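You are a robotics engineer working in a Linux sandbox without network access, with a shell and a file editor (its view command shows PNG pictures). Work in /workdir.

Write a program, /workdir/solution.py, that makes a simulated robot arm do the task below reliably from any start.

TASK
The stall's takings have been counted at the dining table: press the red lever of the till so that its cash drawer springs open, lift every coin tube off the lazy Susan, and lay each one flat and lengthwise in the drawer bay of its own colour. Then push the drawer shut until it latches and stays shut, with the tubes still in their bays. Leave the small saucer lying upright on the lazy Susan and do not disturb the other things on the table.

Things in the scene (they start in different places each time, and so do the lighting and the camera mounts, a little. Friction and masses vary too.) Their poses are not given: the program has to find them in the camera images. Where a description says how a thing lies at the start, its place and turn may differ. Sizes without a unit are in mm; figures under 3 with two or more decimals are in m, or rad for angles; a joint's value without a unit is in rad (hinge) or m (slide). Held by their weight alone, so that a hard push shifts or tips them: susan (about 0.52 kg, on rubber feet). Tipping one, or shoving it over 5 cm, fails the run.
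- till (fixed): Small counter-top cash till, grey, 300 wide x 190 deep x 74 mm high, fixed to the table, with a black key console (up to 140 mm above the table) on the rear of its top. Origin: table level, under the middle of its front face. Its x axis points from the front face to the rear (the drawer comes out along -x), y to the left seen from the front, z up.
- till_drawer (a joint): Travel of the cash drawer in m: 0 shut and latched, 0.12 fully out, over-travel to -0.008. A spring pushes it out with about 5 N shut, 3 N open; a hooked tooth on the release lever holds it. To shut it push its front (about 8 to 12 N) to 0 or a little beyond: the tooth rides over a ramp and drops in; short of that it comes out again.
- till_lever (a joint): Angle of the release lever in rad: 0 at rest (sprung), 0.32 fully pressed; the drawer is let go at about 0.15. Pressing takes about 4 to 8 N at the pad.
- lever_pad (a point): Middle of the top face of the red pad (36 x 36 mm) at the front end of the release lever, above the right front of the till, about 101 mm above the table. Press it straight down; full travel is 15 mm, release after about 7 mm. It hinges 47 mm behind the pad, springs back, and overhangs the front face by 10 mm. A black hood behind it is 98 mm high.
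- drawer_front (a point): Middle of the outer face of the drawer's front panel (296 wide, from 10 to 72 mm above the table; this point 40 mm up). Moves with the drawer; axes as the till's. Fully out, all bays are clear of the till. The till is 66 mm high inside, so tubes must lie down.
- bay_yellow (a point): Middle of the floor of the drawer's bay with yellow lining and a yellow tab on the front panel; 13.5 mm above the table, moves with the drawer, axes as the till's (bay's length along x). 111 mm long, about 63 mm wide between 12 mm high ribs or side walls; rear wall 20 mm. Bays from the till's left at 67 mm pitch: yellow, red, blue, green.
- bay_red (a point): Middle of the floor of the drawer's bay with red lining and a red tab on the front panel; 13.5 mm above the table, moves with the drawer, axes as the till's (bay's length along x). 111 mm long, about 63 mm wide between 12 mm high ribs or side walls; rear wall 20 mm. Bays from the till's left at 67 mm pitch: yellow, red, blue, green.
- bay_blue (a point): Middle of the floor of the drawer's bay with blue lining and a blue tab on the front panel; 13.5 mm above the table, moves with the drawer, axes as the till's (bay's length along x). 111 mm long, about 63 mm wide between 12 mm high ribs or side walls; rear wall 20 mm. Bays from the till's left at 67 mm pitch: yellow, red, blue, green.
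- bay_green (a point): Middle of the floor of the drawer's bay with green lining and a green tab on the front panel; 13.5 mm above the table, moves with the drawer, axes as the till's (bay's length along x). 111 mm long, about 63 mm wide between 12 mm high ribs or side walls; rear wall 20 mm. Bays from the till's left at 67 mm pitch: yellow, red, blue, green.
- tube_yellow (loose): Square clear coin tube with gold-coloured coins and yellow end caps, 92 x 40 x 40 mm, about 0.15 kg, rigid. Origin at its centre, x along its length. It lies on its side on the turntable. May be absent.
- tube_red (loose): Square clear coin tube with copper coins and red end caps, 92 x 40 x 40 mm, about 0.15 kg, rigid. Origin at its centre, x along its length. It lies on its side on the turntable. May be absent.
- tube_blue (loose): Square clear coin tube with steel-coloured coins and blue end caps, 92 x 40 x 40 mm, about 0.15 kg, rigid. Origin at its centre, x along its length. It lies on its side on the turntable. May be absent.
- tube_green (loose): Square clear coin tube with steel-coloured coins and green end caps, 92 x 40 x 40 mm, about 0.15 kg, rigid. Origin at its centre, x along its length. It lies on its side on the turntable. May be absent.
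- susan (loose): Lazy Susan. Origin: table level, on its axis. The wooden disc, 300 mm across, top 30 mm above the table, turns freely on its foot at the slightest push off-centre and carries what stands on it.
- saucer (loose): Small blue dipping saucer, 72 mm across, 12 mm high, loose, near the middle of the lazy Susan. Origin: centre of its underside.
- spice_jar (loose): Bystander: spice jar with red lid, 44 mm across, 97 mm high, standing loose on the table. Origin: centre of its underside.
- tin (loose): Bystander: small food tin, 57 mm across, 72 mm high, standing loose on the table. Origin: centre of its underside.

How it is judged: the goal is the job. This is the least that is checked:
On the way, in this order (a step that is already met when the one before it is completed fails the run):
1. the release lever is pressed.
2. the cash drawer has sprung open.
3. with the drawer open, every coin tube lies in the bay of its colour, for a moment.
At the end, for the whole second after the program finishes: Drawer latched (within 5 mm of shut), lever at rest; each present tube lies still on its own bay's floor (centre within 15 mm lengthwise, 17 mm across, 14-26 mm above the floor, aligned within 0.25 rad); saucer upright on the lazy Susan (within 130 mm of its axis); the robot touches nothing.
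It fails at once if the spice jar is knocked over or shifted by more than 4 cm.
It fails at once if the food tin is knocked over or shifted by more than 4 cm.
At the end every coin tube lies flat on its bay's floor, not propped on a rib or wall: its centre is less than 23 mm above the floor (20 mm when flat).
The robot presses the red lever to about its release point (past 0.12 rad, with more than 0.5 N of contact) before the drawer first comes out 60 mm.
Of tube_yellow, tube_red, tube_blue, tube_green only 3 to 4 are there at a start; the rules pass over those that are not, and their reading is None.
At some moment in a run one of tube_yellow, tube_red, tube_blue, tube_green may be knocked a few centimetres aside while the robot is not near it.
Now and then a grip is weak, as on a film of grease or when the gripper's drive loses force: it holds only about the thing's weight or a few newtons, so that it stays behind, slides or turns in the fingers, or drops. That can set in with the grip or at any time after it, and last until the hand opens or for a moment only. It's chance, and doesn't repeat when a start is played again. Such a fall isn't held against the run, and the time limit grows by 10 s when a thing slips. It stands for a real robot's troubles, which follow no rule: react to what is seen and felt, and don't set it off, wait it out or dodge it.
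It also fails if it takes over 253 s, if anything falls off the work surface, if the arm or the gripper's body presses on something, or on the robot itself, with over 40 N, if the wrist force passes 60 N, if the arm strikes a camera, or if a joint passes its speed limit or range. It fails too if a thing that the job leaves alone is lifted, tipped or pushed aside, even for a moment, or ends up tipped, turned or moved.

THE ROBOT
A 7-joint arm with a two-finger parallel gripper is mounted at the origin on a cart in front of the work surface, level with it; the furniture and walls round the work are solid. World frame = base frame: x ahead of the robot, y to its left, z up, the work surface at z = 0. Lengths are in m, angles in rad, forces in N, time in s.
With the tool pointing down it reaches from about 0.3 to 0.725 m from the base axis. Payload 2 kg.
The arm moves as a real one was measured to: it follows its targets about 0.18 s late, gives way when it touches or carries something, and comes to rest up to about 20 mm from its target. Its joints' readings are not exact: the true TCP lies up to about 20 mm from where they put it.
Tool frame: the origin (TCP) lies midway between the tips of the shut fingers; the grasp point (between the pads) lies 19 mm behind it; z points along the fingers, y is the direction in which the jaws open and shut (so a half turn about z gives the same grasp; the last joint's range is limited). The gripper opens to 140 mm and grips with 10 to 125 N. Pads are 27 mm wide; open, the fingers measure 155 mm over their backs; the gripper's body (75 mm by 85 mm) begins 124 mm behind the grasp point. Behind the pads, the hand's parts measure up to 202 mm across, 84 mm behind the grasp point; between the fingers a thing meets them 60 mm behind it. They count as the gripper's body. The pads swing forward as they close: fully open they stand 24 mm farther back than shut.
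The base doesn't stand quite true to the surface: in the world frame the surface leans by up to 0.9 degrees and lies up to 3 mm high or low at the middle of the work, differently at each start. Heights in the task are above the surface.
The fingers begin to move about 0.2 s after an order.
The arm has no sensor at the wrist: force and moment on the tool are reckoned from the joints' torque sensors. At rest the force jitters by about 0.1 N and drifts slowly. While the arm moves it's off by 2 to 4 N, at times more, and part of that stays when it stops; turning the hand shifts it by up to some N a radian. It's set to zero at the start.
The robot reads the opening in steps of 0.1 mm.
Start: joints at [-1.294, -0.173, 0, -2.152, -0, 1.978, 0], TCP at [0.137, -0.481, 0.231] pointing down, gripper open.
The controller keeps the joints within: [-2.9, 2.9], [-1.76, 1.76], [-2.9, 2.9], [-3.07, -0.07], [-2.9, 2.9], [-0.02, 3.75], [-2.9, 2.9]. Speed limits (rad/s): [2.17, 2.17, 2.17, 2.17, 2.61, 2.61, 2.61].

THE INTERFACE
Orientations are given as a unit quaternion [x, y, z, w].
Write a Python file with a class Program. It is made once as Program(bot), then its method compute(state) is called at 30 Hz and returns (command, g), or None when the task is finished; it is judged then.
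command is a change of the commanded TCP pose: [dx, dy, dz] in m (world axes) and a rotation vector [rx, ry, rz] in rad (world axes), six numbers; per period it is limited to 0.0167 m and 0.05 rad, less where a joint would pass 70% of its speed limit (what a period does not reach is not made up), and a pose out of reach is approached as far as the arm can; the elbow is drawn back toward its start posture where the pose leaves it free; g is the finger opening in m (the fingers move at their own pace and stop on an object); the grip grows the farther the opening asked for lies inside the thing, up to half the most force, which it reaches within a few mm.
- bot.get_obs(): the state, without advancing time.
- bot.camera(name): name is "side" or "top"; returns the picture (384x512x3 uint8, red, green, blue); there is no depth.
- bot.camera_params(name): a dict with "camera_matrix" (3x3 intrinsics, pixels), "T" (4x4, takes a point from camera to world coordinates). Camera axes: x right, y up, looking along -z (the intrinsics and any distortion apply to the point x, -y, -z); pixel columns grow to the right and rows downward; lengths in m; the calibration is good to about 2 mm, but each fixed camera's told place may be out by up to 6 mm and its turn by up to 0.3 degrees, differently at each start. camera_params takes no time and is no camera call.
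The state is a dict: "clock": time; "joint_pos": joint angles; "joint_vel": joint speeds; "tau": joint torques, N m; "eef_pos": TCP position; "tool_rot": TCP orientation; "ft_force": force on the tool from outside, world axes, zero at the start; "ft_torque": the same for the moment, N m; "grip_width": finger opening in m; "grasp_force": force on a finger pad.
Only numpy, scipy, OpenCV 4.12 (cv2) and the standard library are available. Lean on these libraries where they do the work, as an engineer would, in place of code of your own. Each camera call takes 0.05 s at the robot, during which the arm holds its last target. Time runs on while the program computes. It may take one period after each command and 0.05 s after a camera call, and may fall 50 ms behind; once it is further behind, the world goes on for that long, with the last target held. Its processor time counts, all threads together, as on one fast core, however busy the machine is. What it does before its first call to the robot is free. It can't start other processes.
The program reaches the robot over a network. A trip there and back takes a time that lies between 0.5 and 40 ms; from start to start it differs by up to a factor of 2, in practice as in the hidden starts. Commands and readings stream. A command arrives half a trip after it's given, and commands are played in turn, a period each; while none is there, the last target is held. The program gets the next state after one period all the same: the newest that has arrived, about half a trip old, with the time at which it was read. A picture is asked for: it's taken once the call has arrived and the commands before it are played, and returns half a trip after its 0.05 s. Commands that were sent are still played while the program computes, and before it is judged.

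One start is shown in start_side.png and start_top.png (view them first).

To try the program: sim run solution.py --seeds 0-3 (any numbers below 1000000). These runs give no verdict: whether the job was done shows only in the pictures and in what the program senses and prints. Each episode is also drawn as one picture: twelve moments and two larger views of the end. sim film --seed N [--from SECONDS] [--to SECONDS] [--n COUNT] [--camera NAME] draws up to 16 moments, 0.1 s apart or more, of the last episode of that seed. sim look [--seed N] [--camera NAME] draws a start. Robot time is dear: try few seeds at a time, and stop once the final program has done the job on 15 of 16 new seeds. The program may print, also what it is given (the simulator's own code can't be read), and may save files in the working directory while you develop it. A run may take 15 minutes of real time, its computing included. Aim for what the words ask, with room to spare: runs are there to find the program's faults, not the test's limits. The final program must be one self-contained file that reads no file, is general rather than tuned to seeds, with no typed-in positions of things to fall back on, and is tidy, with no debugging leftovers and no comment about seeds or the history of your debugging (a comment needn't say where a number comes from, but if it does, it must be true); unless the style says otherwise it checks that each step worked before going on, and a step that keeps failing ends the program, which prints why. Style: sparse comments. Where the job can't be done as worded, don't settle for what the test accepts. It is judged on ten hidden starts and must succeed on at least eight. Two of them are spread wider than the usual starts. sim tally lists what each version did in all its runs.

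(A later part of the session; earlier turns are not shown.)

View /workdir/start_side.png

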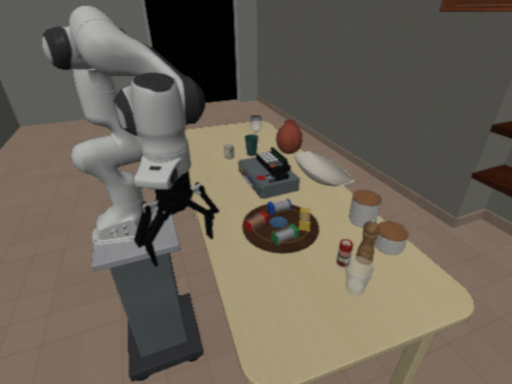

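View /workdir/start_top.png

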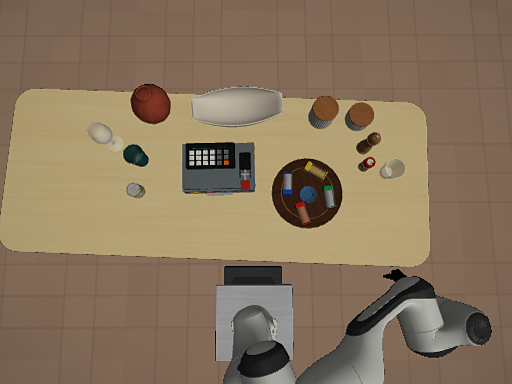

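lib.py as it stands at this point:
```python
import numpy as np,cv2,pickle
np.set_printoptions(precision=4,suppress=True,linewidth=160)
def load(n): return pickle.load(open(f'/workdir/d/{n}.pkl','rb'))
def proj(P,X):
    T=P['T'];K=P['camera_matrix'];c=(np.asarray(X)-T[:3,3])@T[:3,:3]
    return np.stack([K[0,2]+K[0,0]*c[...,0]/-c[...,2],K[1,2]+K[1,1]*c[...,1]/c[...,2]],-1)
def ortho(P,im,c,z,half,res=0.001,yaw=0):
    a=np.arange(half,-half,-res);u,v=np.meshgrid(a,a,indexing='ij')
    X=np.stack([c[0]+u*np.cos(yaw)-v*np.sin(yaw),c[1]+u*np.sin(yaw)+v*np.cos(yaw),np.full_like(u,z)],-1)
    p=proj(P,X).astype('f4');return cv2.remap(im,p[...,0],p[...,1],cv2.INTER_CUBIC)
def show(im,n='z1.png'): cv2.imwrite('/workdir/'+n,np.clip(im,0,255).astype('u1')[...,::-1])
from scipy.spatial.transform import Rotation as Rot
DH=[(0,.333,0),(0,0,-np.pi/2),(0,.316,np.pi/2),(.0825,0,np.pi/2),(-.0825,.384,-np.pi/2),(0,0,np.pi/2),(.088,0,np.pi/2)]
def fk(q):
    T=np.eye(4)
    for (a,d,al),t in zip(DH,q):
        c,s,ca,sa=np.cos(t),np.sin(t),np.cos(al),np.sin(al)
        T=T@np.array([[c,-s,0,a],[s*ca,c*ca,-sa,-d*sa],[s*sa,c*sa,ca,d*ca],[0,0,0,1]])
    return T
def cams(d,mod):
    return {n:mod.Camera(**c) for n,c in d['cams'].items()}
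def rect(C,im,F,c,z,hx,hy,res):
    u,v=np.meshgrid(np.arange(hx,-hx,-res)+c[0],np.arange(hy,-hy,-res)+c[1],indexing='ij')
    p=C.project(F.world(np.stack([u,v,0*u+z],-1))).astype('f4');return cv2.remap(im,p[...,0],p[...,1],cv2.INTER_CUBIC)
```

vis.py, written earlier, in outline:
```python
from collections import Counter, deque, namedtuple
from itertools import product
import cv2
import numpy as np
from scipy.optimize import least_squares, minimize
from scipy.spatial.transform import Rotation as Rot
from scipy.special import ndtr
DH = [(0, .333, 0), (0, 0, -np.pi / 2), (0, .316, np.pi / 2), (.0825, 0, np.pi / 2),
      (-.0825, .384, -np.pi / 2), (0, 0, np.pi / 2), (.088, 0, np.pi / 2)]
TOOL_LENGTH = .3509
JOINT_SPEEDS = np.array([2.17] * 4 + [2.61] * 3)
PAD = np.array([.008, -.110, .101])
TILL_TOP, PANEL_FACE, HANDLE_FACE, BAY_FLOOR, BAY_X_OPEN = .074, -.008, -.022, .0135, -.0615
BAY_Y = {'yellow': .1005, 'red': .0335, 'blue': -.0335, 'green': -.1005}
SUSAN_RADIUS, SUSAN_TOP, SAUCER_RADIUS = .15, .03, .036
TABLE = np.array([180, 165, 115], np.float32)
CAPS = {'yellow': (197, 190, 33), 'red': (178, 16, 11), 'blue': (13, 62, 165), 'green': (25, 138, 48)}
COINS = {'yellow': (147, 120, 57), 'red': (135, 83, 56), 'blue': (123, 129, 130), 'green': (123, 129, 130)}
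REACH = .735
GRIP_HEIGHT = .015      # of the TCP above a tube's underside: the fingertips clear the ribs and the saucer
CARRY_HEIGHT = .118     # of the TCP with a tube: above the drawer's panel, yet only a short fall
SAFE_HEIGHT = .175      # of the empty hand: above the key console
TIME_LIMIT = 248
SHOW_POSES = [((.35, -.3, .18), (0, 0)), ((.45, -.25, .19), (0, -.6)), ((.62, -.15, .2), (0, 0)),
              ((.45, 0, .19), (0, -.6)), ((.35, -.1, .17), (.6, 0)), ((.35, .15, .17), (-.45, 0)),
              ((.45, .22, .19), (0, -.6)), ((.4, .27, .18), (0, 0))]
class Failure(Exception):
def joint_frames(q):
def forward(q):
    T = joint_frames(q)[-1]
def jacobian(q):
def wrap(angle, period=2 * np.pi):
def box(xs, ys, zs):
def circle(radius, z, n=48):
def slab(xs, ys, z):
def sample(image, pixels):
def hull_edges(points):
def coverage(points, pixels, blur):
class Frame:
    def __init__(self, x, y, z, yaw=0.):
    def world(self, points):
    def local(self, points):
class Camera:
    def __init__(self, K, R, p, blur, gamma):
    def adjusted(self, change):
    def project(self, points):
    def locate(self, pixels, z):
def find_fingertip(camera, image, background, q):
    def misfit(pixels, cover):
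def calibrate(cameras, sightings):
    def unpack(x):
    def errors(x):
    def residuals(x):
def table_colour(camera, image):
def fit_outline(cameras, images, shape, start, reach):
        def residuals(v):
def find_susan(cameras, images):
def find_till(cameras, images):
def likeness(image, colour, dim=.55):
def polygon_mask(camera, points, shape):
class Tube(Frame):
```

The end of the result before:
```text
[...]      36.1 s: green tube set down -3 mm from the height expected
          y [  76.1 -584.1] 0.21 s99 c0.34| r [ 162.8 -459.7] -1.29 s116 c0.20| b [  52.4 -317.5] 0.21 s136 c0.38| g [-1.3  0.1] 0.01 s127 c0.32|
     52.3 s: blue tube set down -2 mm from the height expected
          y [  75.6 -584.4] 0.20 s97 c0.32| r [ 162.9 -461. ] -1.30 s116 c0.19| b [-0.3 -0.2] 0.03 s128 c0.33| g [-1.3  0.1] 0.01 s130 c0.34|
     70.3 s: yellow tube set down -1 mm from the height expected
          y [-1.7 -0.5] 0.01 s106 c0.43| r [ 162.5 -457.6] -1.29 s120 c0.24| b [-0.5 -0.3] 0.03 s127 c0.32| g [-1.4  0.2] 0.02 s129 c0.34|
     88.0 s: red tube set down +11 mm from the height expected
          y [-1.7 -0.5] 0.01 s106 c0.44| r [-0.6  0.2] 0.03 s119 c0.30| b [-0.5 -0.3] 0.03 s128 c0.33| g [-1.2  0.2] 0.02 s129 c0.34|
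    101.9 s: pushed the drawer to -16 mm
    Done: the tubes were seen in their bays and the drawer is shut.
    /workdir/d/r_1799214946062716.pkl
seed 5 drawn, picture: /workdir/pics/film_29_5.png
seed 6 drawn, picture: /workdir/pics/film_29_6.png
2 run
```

View /workdir/pics/film_29_5.png

```bash
cd /workdir; cat > tr.py <<'E'
import sys
from lib import *
import vis
d=load(sys.argv[1]);F=vis.Frame(*d['till']);a,b=float(sys.argv[2]),float(sys.argv[3]);k=int(sys.argv[4]) if len(sys.argv)>4 else 4
for l in d['log'][::k]:
    if a<l['clock']<b: print('%.2f'%l['clock'],l['what'],(F.local(l['p'])*1e3).round(1),(l['err'][:3]*1e3).round(1),(l['trim'][:3]*1e3).round(0),l['ft_force'].round(1),'w%.1f f%.1f'%(l['grip_width']*1e3,l['grasp_force']))
E
python3 tr.py a_5 58 66 5; echo; python3 tr.py a_6 79 89 5; echo; python3 tr.py a_6 95 103 5
```

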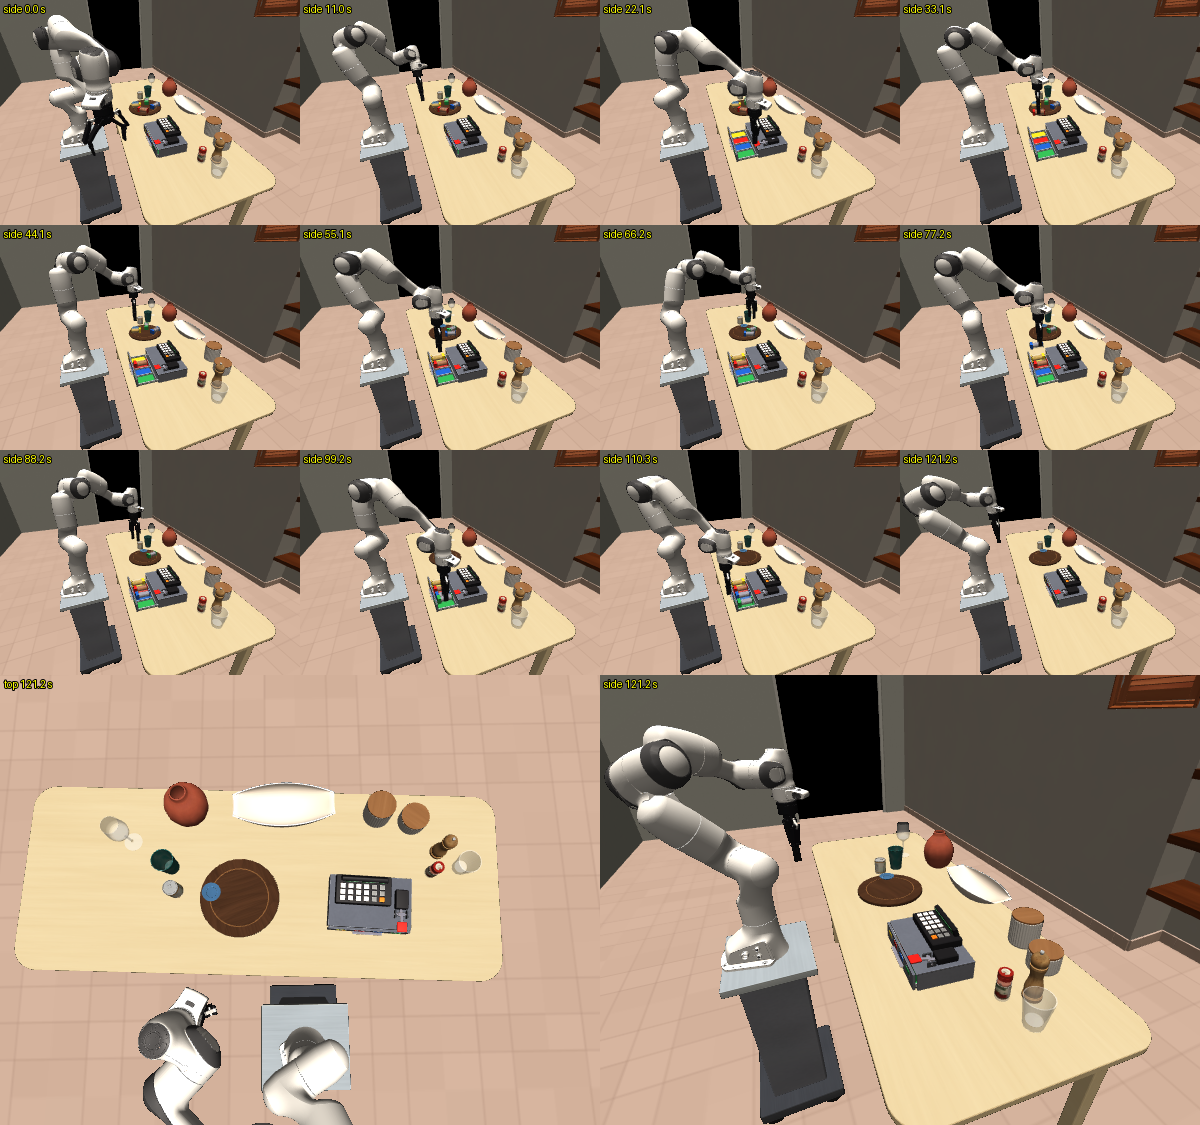

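```text
58.49 travel/move [-289.3  517.7  210.7] [ 2.7  8.7 -6. ] [12. -8. 11.] [ 0.6 -2.3  0.2] w54.0 f0.0
58.66 travel/move [-287.1  515.6  210.4] [25.9 18.1 -7.4] [12. -8. 11.] [-0.7 -3.4  0.7] w63.9 f0.0
58.83 travel/move [-273.5  514.7  209.2] [54.3 27.9 -8.8] [12. -8. 11.] [-2.9 -3.7  1.7] w70.0 f0.0
58.99 travel/move [-244.   523.3  209.3] [ 79.8  24.8 -12.2] [12. -8. 11.] [ 0.6 -4.3 -0.4] w70.0 f0.0
59.16 travel/move [-199.8  534.3  208.4] [ 99.5  11.4 -15. ] [12. -8. 11.] [-0.6 -0.8  0.9] w70.0 f0.0
59.33 travel/move [-141.   539.6  205.4] [108.3  -5.8 -15.6] [12. -8. 11.] [-1.6 -2.8 -0.4] w70.0 f0.0
59.49 travel/move [-73.8 535.1 200.3] [105.6 -21.7 -14. ] [12. -8. 11.] [-2.1 -2.   1.5] w70.0 f0.0
59.66 travel/move [ -4.7 521.3 194.3] [ 91.3 -32.2 -11. ] [12. -8. 11.] [-1.3 -2.3  1.2] w70.0 f0.0
59.83 travel/move [ 60.  501.  188.1] [ 66.2 -32.8  -7. ] [12. -8. 11.] [-1.1 -1.1  1.1] w70.0 f0.0
59.99 travel/move [111.7 477.6 182.6] [ 34.2 -19.3  -2.5] [12. -8. 11.] [ 0.7 -1.3 -0.2] w70.0 f0.0
60.16 travel/move [142.4 460.2 179. ] [ 5.8 -0.2 -5.3] [12. -8. 11.] [ 0.9 -3.4 -0. ] w70.0 f0.0
60.33 travel/move [151.9 457.3 176. ] [ -3.4   3.4 -31.1] [12. -8. 11.] [-1.9 -3.2  3.1] w70.0 f0.0
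60.49 travel/move [149.  456.9 163.4] [ -0.5   3.5 -48. ] [12. -8. 11.] [-1.8 -2.   1.8] w70.0 f0.0
60.66 put_away/settle [149.1 457.  135.1] [ -0.6   3.5 -27.3] [12. -8. 10.] [-0.  -3.  -0.7] w70.0 f0.0
60.83 put_away/settle [148.2 456.6 110.1] [ 0.3  3.9 -2.3] [12. -6.  7.] [ 0.2 -3.7 -0.4] w70.0 f0.0
60.99 put_away/settle [148.6 457.  104.6] [-0.1  3.5  3.1] [12. -4.  8.] [-0.7 -3.   0.6] w70.0 f0.0
61.16 put_away/settle [149.5 458.4 105. ] [-1.2  2.1  2.8] [12. -3. 10.] [-0.4 -3.2  1.1] w70.0 f0.0
61.33 put_away/settle [149.9 459.5 105.2] [-1.6  1.1  2.6] [11. -3. 11.] [-0.3 -3.3  1.2] w70.0 f0.0
61.49 put_away/settle [150.  460.  105.3] [-1.8  0.6  2.5] [10. -2. 12.] [-0.6 -3.3  1.1] w70.0 f0.0
61.66 put_away/settle [150.1 460.3 105.9] [-1.9  0.3  1.8] [10. -2. 13.] [-0.6 -3.4  1.2] w70.0 f0.0
61.83 put_away/settle [150.3 461.  107.1] [-2.1 -0.4  0.6] [ 9. -2. 13.] [-1.2 -3.5  0.5] w70.0 f0.0
61.99 put_away/settle [150.4 461.7 108.2] [-2.3 -1.  -0.4] [ 8. -3. 13.] [-0.5 -3.7  0.4] w70.0 f0.0
62.16 put_away/push [150.4 462.  108.6] [-2.3 -1.4 -0.8] [ 7. -3. 13.] [-0.9 -3.5 -0.2] w70.0 f0.0
62.39 put_away/push [150.3 462.1 108.5] [-2.2 -1.5 -9.1] [ 6. -4. 13.] [-0.7 -3.3  0.1] w70.0 f0.0
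62.56 put_away/push [147.8 461.  105.8] [  0.3  -0.6 -14.7] [ 6. -4. 13.] [-0.8 -2.6  2.1] w70.0 f0.0
62.73 put_away/push [144.9 459.7  99.8] [  3.3   0.4 -17. ] [ 6. -4. 13.] [ 0.7 -2.7  0.8] w70.0 f0.0
62.89 put_away/push [143.1 458.9  93.3] [  5.2   1.1 -18.8] [ 8. -4. 13.] [ 0.9 -3.8  1.3] w70.0 f0.0
63.06 put_away/push [143.4 459.   85.8] [  4.9   1.1 -19.7] [10. -3. 13.] [ 0.1 -3.4  2.2] w70.0 f0.0
63.23 put_away/push [144.8 459.5  77.2] [  3.5   0.6 -19.4] [12. -3. 13.] [ 0.3 -3.4  0.2] w70.0 f0.0
63.39 put_away/settle [146.1 460.   68.2] [  2.1   0.3 -15.5] [13. -3. 11.] [-1.1 -2.   2.1] w70.0 f0.0
63.56 put_away/settle [147.2 460.   59.8] [ 1.1  0.3 -7. ] [14. -3.  8.] [-1.2 -2.2  2. ] w70.0 f0.0
63.73 put_away/settle [147.6 459.9  54.4] [ 0.7  0.5 -1.6] [14. -3.  6.] [-0.7 -3.6  0.7] w70.0 f0.0
63.89 grip/wait [147.9 459.9  52.4] [0.3 0.5 0.4] [14. -2.  6.] [-1.1 -3.1  0.6] w70.0 f0.0
64.06 grip/wait [148.1 460.   52.2] [0.1 0.4 0.5] [14. -2.  6.] [-1.  -2.9  0.7] w67.6 f0.0
64.22 grip/wait [148.9 460.5  53.1] [-0.7 -0.  -0.4] [14. -2.  6.] [-1.1 -2.9  0.8] w37.4 f63.1
64.39 lay_in_bay/move [148.9 460.5  52.7] [-0.7 -0.1  1.9] [14. -2.  6.] [-1.5 -3.   3.6] w37.4 f63.5
64.56 lay_in_bay/move [148.9 460.6  52.7] [-0.7 -0.1 19.2] [14. -2.  6.] [-1.3 -2.8  1.4] w39.7 f5.7
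64.72 lay_in_bay/move [150.6 461.3  54.9] [-2.5 -0.7 41.3] [14. -2.  6.] [-2.4 -2.1 -0.4] w39.7 f5.3
64.89 lay_in_bay/move [156.4 463.8  71. ] [-8.5 -2.7 43.9] [14. -2.  6.] [ 1.3 -2.2 -0.7] w39.7 f3.6
65.06 grip/wait [158.6 464.9  96.7] [-10.8  -3.6  21.3] [14. -2.  6.] [ 0.3 -2.   1.7] w28.0 f0.0
65.22 grip/wait [158.8 465.1 112.7] [-11.   -3.8   5.3] [14. -2.  6.] [ 1.4 -3.1  1.8] w28.0 f0.0
65.39 grip/wait [158.4 464.9 114. ] [-10.5  -3.6   4. ] [14. -2.  6.] [ 1.8 -2.7  0.6] w54.0 f0.0
65.56 travel/move [158.2 464.8 114. ] [-10.3  -3.6  13.1] [14. -2.  6.] [ 2.  -2.8  0.4] w54.0 f0.0
65.72 travel/move [157.7 464.6 114.6] [-9.8 -3.4 45. ] [14. -2.  6.] [ 1.5 -3.1 -1.4] w54.0 f0.0
65.89 travel/move [157.6 464.6 130.9] [-10.2  -3.   39.3] [14. -2.  6.] [ 0.3 -1.7 -0.2] w54.0 f0.0

79.06 put_away/settle [ 105.4 -427.1   98. ] [-4.3  3.2 -0.3] [-12. -10.  10.] [ 0.1 -0.5  0.6] w70.0 f0.0
79.22 put_away/settle [ 103.5 -426.4   98.2] [-2.5  2.4 -0.4] [-13.  -9.  10.] [-0.6 -1.2  0.8] w70.0 f0.0
79.45 put_away/push [ 101.6 -425.5   97.9] [-0.5  1.5 -6.9] [-13.  -8.  10.] [-1.  -2.2  0.5] w70.0 f0.0
79.62 put_away/push [  99.1 -424.5   95.5] [  1.9   0.3 -12.7] [-13.  -8.  10.] [-1.8 -1.8  1.1] w70.0 f0.0
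79.78 put_away/push [  93.8 -422.2   89.9] [  7.1  -2.2 -15.5] [-11.  -9.  10.] [-1.7  0.   1. ] w70.0 f0.0
79.95 put_away/push [  91.4 -421.2   84.3] [  9.5  -3.3 -18.2] [ -8. -10.  10.] [-1.7  0.8  1.7] w70.0 f0.0
80.12 put_away/push [  92.9 -421.9   77.3] [  8.   -2.5 -19.6] [ -4. -11.  10.] [-0.7  1.7  1.8] w70.0 f0.0
80.28 put_away/push [  95.4 -423.1   68.6] [  5.5  -1.2 -19.2] [ -2. -12.  10.] [-2.   1.2  1.3] w70.0 f0.0
80.45 put_away/settle [  97.7 -424.1   59.5] [  3.3  -0.1 -16.8] [ -0. -12.   9.] [-0.7 -0.1  1.9] w70.0 f0.0
80.62 put_away/settle [  99.2 -424.7   50.9] [ 1.8  0.5 -8.1] [  1. -12.   6.] [-1.4 -1.   1.3] w70.0 f0.0
80.78 put_away/settle [  99.8 -424.7   45. ] [ 1.2  0.5 -2.2] [  2. -12.   4.] [-0.3 -1.5  1. ] w70.0 f0.0
80.95 grip/wait [ 100.2 -424.5   42.7] [0.8 0.4 0.1] [  2. -11.   4.] [-0.1 -1.2  0.4] w70.0 f0.0
81.12 grip/wait [ 100.4 -424.5   42.5] [0.6 0.4 0.3] [  2. -11.   4.] [-0.  -0.7  0.2] w70.0 f0.0
81.28 grip/wait [ 100.7 -424.7   42.9] [ 0.3  0.6 -0.1] [  2. -11.   4.] [-0.8 -1.   2.5] w37.5 f63.6
81.45 lay_in_bay/move [ 101.2 -424.8   43. ] [-0.2  0.7  0.2] [  2. -11.   4.] [-0.2 -0.   2.2] w37.5 f63.7
81.62 lay_in_bay/move [ 101.2 -424.8   43. ] [-0.2  0.7 12.9] [  2. -11.   4.] [-0.2 -0.1  2.2] w37.5 f63.7
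81.78 lay_in_bay/move [ 101.9 -425.1   43.8] [-0.9  1.  35.2] [  2. -11.   4.] [-0.5  0.2 -2.6] w37.5 f63.3
81.95 lay_in_bay/move [ 107.4 -427.4   54.2] [-6.3  3.5 48.4] [  2. -11.   4.] [-0.8  0.9 -4. ] w37.5 f63.3
82.12 lay_in_bay/move [ 110.  -428.2   78.4] [-8.8  4.5 38.6] [  2. -11.   4.] [-0.4  1.9 -2.9] w37.5 f63.3
82.28 lay_in_bay/move [ 110.5 -428.2  102.4] [-11.3   7.4  15.6] [  2. -11.   4.] [-0.1  1.1 -0.4] w37.5 f63.3
82.45 lay_in_bay/move [ 110.5 -427.2  111.3] [-22.4  22.3   6.7] [  2. -11.   4.] [-1.2  0.5 -1.5] w37.5 f63.2
82.62 lay_in_bay/move [ 107.1 -418.3  109. ] [-37.9  40.1   9. ] [  2. -11.   4.] [-0.  -0.7 -2.7] w36.3 f69.3
82.78 lay_in_bay/move [  91.5 -395.6  105.6] [-46.1  49.5  12.4] [  2. -11.   4.] [-0.3 -0.3 -0.4] w36.3 f69.3
82.95 lay_in_bay/move [  71.7 -364.6  107.2] [-52.7  54.   10.8] [  2. -11.   4.] [-1.  -0.2 -2.5] w36.3 f69.3
83.12 lay_in_bay/move [  46.  -328.5  109.9] [-53.9  53.1   8.1] [  2. -11.   4.] [-1.2 -1.7 -1.3] w36.3 f69.3
83.28 lay_in_bay/move [  16.4 -291.4  111.3] [-48.1  47.    6.7] [  2. -11.   4.] [-2.4  0.4  0.8] w36.3 f69.3
83.45 lay_in_bay/move [ -13.2 -258.7  112. ] [-36.8  37.2   6. ] [  2. -11.   4.] [-3.1 -1.4 -1.4] w36.3 f69.3
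83.62 lay_in_bay/move [ -38.4 -233.7  112.4] [-21.4  23.8   5.6] [  2. -11.   4.] [-3.3 -0.8 -1. ] w36.3 f69.3
83.78 lay_in_bay/move [ -55.5 -219.2  113.1] [-5.4 14.1  4.9] [  2. -11.   4.] [-2.8  0.8 -3.5] w36.3 f69.3
83.95 lay_in_bay/move [ -62.3 -213.9  113.8] [ 2.3 33.8  4.2] [  2. -11.   4.] [-3.1 -2.5 -1.5] w36.3 f69.3
84.12 lay_in_bay/move [ -63.  -200.8  113.2] [ 4.2 61.3  4.8] [  2. -11.   4.] [-2.7 -2.4 -0.9] w36.3 f69.3
84.28 lay_in_bay/move [ -61.7 -166.4  112.3] [ 3.5 75.4  5.7] [  2. -11.   4.] [-2.3 -2.2 -2.9] w36.3 f69.3
84.45 lay_in_bay/move [ -63.2 -117.1  111.8] [ 4.9 75.   6.2] [  2. -11.   4.] [-3.3 -1.  -0.5] w36.3 f69.3
84.62 lay_in_bay/move [-69.  -67.4 112. ] [10.4 66.9  6. ] [  2. -11.   4.] [-4.3 -0.8 -1.2] w36.3 f69.3
84.78 lay_in_bay/move [-72.4 -23.7 115.1] [13.1 50.3  2.9] [  2. -11.   4.] [-2.3  0.5 -0.7] w36.3 f69.3
84.95 lay_in_bay/settle [-72.9   9.6 116.4] [12.4 23.4  1.6] [  2. -11.   4.] [-3.3  0.7 -2.3] w36.3 f69.3
85.12 lay_in_bay/settle [-72.   25.4 115.1] [10.9  7.7  2.9] [ 6. -7.  5.] [-4.2 -0.7 -2.5] w36.3 f69.3
85.28 lay_in_bay/settle [-68.7  27.2 114.5] [7.4 6.  3.5] [ 9. -5.  6.] [-5.1 -0.4 -1.5] w36.3 f69.3
85.45 lay_in_bay/settle [-64.2  26.5 115.6] [3.  6.8 2.4] [11. -2.  7.] [-3.7 -0.7 -1.4] w36.3 f69.3
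85.62 lay_in_bay/settle [-61.2  27.5 117.2] [-0.   6.   0.8] [11.  0.  8.] [-3.4 -1.4 -1.1] w36.3 f69.3
85.78 lay_in_bay/settle [-60.8  30.2 118.1] [-0.5  3.3 -0.1] [11.  2.  8.] [-3.4 -2.  -0.3] w36.3 f69.3
85.95 lay_in_bay/settle [-61.5  32.6 118.3] [ 0.1  0.9 -0.3] [11.  3.  8.] [-3.7 -1.2 -0.4] w36.3 f69.3
86.12 lay_in_bay/push [-62.   33.7 118.4] [ 0.5 -0.3 -6.4] [11.  3.  8.] [-4.  -0.9  0. ] w36.3 f69.3
86.28 lay_in_bay/push [-62.1  34.  117.4] [  0.5  -0.5 -15.4] [12.  3.  8.] [-4.  -0.9  0.4] w36.3 f69.3
86.45 lay_in_bay/push [-60.   35.4 111.3] [ -1.6  -1.8 -19.3] [11.  2.  8.] [-5.4 -1.5  1. ] w36.3 f69.3
86.62 lay_in_bay/push [-58.9  36.2 100.5] [ -2.7  -2.5 -18.5] [10.  1.  8.] [-4.3 -0.9  0.9] w36.3 f69.3
86.78 lay_in_bay/push [-59.8  36.1  89.1] [ -1.8  -2.6 -17.1] [9. 0. 8.] [-4.3  0.3  0.5] w36.3 f69.3
86.95 lay_in_bay/push [-61.3  36.2  79.1] [ -0.3  -2.7 -17.1] [ 9. -1.  8.] [-4.6 -0.1 -1.4] w36.3 f69.3
87.12 lay_in_bay/push [-62.7  36.3  69.7] [  1.1  -2.9 -17.7] [ 9. -2.  8.] [-3.9  0.   0.6] w36.3 f69.3
87.28 lay_in_bay/push [-63.2  35.5  60.1] [  1.6  -2.1 -14. ] [10. -3.  8.] [-3.1  0.3 -1.1] w36.3 f69.3
87.45 lay_in_bay/push [-63.1  34.   51.8] [ 1.6 -0.6 -9.8] [10. -3.  8.] [-3.1 -0.6 -2.2] w36.3 f69.3
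87.62 lay_in_bay/push [-62.3  33.2  47. ] [ 0.8  0.3 -9.2] [11. -3.  8.] [-2.5 -0.3 -0.8] w36.3 f69.3
87.78 lay_in_bay/push [-61.4  33.   43.6] [-0.1  0.5 -9.9] [11. -3.  8.] [-3.4  0.2 -0.2] w36.3 f69.3
87.95 lay_in_bay/push [-61.   33.1  39.8] [ -0.5   0.4 -10.3] [11. -3.  8.] [-4.3 -0.8  4.6] w36.3 f69.8
88.12 ease_off/wait [-60.6  33.2  39.9] [-0.9  0.4 -0.3] [11. -3.  8.] [-5.8 -0.6  3.2] w36.3 f69.8
88.28 grip/wait [-60.5  33.3  40.1] [-1.   0.2 -0.5] [11. -3.  8.] [-3.9 -0.2  0. ] w36.3 f69.4
88.45 grip/wait [-60.5  33.3  40.1] [-1.   0.2 -0.5] [11. -3.  8.] [-3.5 -0.1  0.5] w36.3 f69.4
88.62 grip/wait [-60.4  33.2  40.1] [-1.1  0.3 -0.5] [11. -3.  8.] [-4.2 -0.1 -0.6] w54.0 f0.0
88.78 travel/move [-60.3  33.   40.1] [-1.2  0.6  5.7] [11. -3.  8.] [-4.2 -0.1 -0.7] w54.0 f0.0
88.95 travel/move [-59.7  33.1  41. ] [-1.8  0.5 35.6] [11. -3.  8.] [-5.  -0.8 -1.7] w54.0 f0.0

95.16 travel/move [-170.5   -1.4  157.8] [ -4.9   1.6 -52. ] [11. -3.  8.] [-2.8 -1.   2.4] w0.0 f0.0
95.33 travel/move [-169.8   -2.   128.5] [ -5.6   2.2 -55.3] [11. -3.  8.] [-3.7 -0.5  1.6] w0.0 f0.0
95.49 travel/move [-170.8   -3.2   94.6] [ -4.6   3.4 -48.6] [11. -3.  8.] [-3.2 -2.2  0.6] w0.0 f0.0
95.66 travel/move [-172.1   -4.2   64.4] [ -3.2   4.4 -33.3] [11. -3.  8.] [-4.7 -0.2 -0.3] w0.0 f0.0
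95.83 shut_drawer/settle [-173.4   -4.6   43.2] [ -1.9   4.7 -13.2] [10. -2.  6.] [-4.  -0.8 -0. ] w0.0 f0.0
95.99 shut_drawer/settle [-174.8   -4.    34.2] [-0.5  4.  -4.2] [10. -0.  3.] [-3.7 -1.3  1.1] w0.0 f0.0
96.16 shut_drawer/settle [-175.5   -2.5   32.2] [ 0.1  2.5 -2.2] [10.  1.  2.] [-3.7 -0.6  1.2] w0.0 f0.0
96.33 shut_drawer/push [-175.8   -0.8   31.8] [ 2.4  0.7 -1.8] [10.  2.  1.] [-3.6 -0.1  0.8] w0.0 f0.0
96.49 shut_drawer/push [-175.5   -0.3   31.3] [12.  -0.2 -1.3] [10.  2.  1.] [-4.   0.2  0.1] w0.0 f0.0
96.66 shut_drawer/push [-171.    -1.9   30.7] [17.6  1.1 -0.7] [10.  2.  0.] [-4.9 -0.5 -2. ] w0.0 f0.0
96.83 shut_drawer/push [-161.7   -2.1   30.9] [18.3  1.3 -0.9] [10.  3. -0.] [-4.7 -1.5 -0.4] w0.0 f0.0
96.99 shut_drawer/push [-150.8   -0.8   30.7] [17.3  0.  -0.7] [10.  4. -0.] [-3.2 -0.1 -0.2] w0.0 f0.0
97.16 shut_drawer/push [-140.7    0.8   29.6] [17.2 -1.5  0.4] [10.  3. -0.] [-5.4 -2.7  3.2] w0.0 f2.1
97.33 shut_drawer/push [-132.7    1.1   28.7] [19.1 -1.9  1.3] [10.  3. -0.] [-7.3 -2.7  2.8] w0.0 f2.0
97.49 shut_drawer/push [-124.2    1.1   28.7] [20.6 -2.   1.3] [10.  2.  1.] [-8.5 -1.   2.7] w0.0 f2.0
97.66 shut_drawer/push [-115.5    1.1   28.7] [22.  -2.   1.3] [10.  2.  1.] [-8.5 -0.6  2.7] w0.0 f2.1
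97.83 shut_drawer/push [-106.3    1.1   28.7] [22.8 -2.1  1.3] [10.  1.  2.] [-7.5 -0.2  3.2] w0.0 f2.2
97.99 shut_drawer/push [-97.    1.1  28.7] [23.4 -2.1  1.3] [10.  0.  2.] [-6.6 -1.1  3.4] w0.0 f2.3
98.16 shut_drawer/push [-87.7   1.1  28.6] [24.2 -2.2  1.4] [10. -0.  3.] [-8.2 -1.3  4.4] w0.0 f2.4
98.33 shut_drawer/move [-78.7   1.2  28.6] [23.1 -2.2  1.4] [10. -1.  3.] [-8.8 -0.2  3.5] w0.0 f2.5
98.49 shut_drawer/move [-70.    1.2  28.5] [14.4 -1.9  1.5] [10. -1.  3.] [-7.7 -0.5  2.5] w0.0 f2.4
98.66 shut_drawer/move [-65.1   1.3  28.4] [ 9.5 -1.7  1.6] [10. -1.  3.] [-6.6 -1.1  2.4] w0.0 f2.3
98.83 shut_drawer/push [-64.5   1.3  28.4] [11.6 -1.8  1.6] [10. -1.  4.] [-7.  -1.6  2.2] w0.0 f2.2
98.99 shut_drawer/push [-64.2   1.3  28.5] [14.7 -1.9  1.5] [10. -2.  4.] [-7.7 -1.2  1.7] w0.0 f2.4
99.16 shut_drawer/push [-62.6   1.3  28.5] [16.4 -2.   1.5] [10. -3.  5.] [-7.6 -0.7  2.1] w0.0 f2.5
99.33 shut_drawer/push [-59.8   1.2  28.4] [16.9 -2.   1.6] [10. -4.  6.] [-7.5 -0.8  2.3] w0.0 f2.5
99.49 shut_drawer/push [-56.8   1.2  28.4] [17.2 -1.9  1.6] [10. -4.  6.] [-7.4 -0.9  1.1] w0.0 f2.5
99.66 shut_drawer/push [-53.8   1.1  28.4] [17.5 -1.9  1.6] [10. -5.  7.] [-8.4  0.1  1.2] w-0.0 f2.5
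99.83 shut_drawer/push [-50.8   1.   28.4] [17.9 -1.8  1.6] [10. -6.  8.] [-8.4  0.9  0.6] w-0.0 f2.5
99.99 shut_drawer/push [-47.9   1.   28.4] [18.4 -1.8  1.6] [10. -6.  8.] [-9.2  0.6  0.3] w-0.0 f2.6
100.16 shut_drawer/push [-45.    1.   28.4] [18.8 -1.8  1.6] [10. -7.  9.] [-9.4  1.   0.2] w-0.0 f2.6
100.33 shut_drawer/push [-42.    0.9  28.4] [19.2 -1.8  1.6] [10. -8. 10.] [-8.8  2.2 -0.1] w-0.0 f2.9
100.49 shut_drawer/push [-40.8   0.9  28.4] [21.3 -1.8  1.6] [10. -8. 10.] [-9.4  2.5 -0.2] w-0.0 f3.2
100.66 shut_drawer/push [-38.8   0.9  28.4] [22.6 -1.8  1.6] [10. -9. 11.] [-10.1   2.6  -0.4] w-0.0 f3.3
100.83 shut_drawer/push [-36.3   0.8  28.4] [23.4 -1.9  1.6] [ 10. -10.  12.] [-10.9   3.4  -1. ] w-0.0 f3.5
100.99 shut_drawer/push [-34.    0.8  28.4] [24.4 -1.9  1.6] [ 10. -10.  12.] [-10.9   3.4  -1.5] w-0.0 f3.6
101.16 shut_drawer/push [-31.7   0.8  28.4] [25.5 -1.9  1.6] [ 10. -11.  13.] [-11.1   3.   -1.8] w-0.0 f3.8
101.33 shut_drawer/push [-29.5   0.8  28.4] [26.6 -1.9  1.6] [ 10. -12.  14.] [-11.9   2.8  -3. ] w-0.0 f3.9
101.49 shut_drawer/push [-26.1   0.8  28.4] [26.6 -1.9  1.6] [ 10. -13.  14.] [-10.6   2.9  -3.9] w-0.0 f3.3
101.66 shut_drawer/wait [-21.6   0.7  28.4] [23.4 -1.8  1.6] [ 10. -13.  15.] [-9.2  4.1 -4.6] w-0.0 f2.9
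101.83 shut_drawer/wait [-17.1   0.4  28.6] [18.9 -1.2  1.4] [ 10. -13.  15.] [-8.6  3.7 -4.3] w-0.0 f2.8
101.99 shut_drawer/move [-15.4   0.2  28.7] [15.3 -0.8  1.3] [ 10. -13.  15.] [-9.4  3.5 -5. ] w-0.0 f2.7
102.16 shut_drawer/move [-15.3   0.2  28.7] [ 8.9 -0.6  1.3] [ 10. -13.  15.] [-9.2  3.  -4.9] w-0.0 f2.6
102.33 shut_drawer/move [-15.4   0.2  28.7] [-0.1 -0.2  1.3] [ 10. -13.  15.] [-8.7  2.4 -4.3] w-0.0 f2.5
102.49 shut_drawer/move [-16.    0.2  28.6] [-9.4  0.2  1.4] [ 10. -13.  15.] [-7.1  2.1 -2.4] w-0.0 f2.0
102.66 shut_drawer/move [-21.9   0.1  28.7] [-12.3   0.4   1.3] [ 10. -13.  15.] [-7.   3.1 -3. ] w-0.0 f1.8
102.83 shut_drawer/move [-25.3  -3.6  32.9] [-14.4   4.3  -2.9] [ 10. -13.  15.] [-4.6 -0.5 -1.4] w-0.0 f0.0
102.99 travel/move [-30.   -6.9  36.5] [-10.7   7.3  -5.9] [ 10. -13.  15.] [-2.9  0.1 -1. ] w-0.0 f0.0
```

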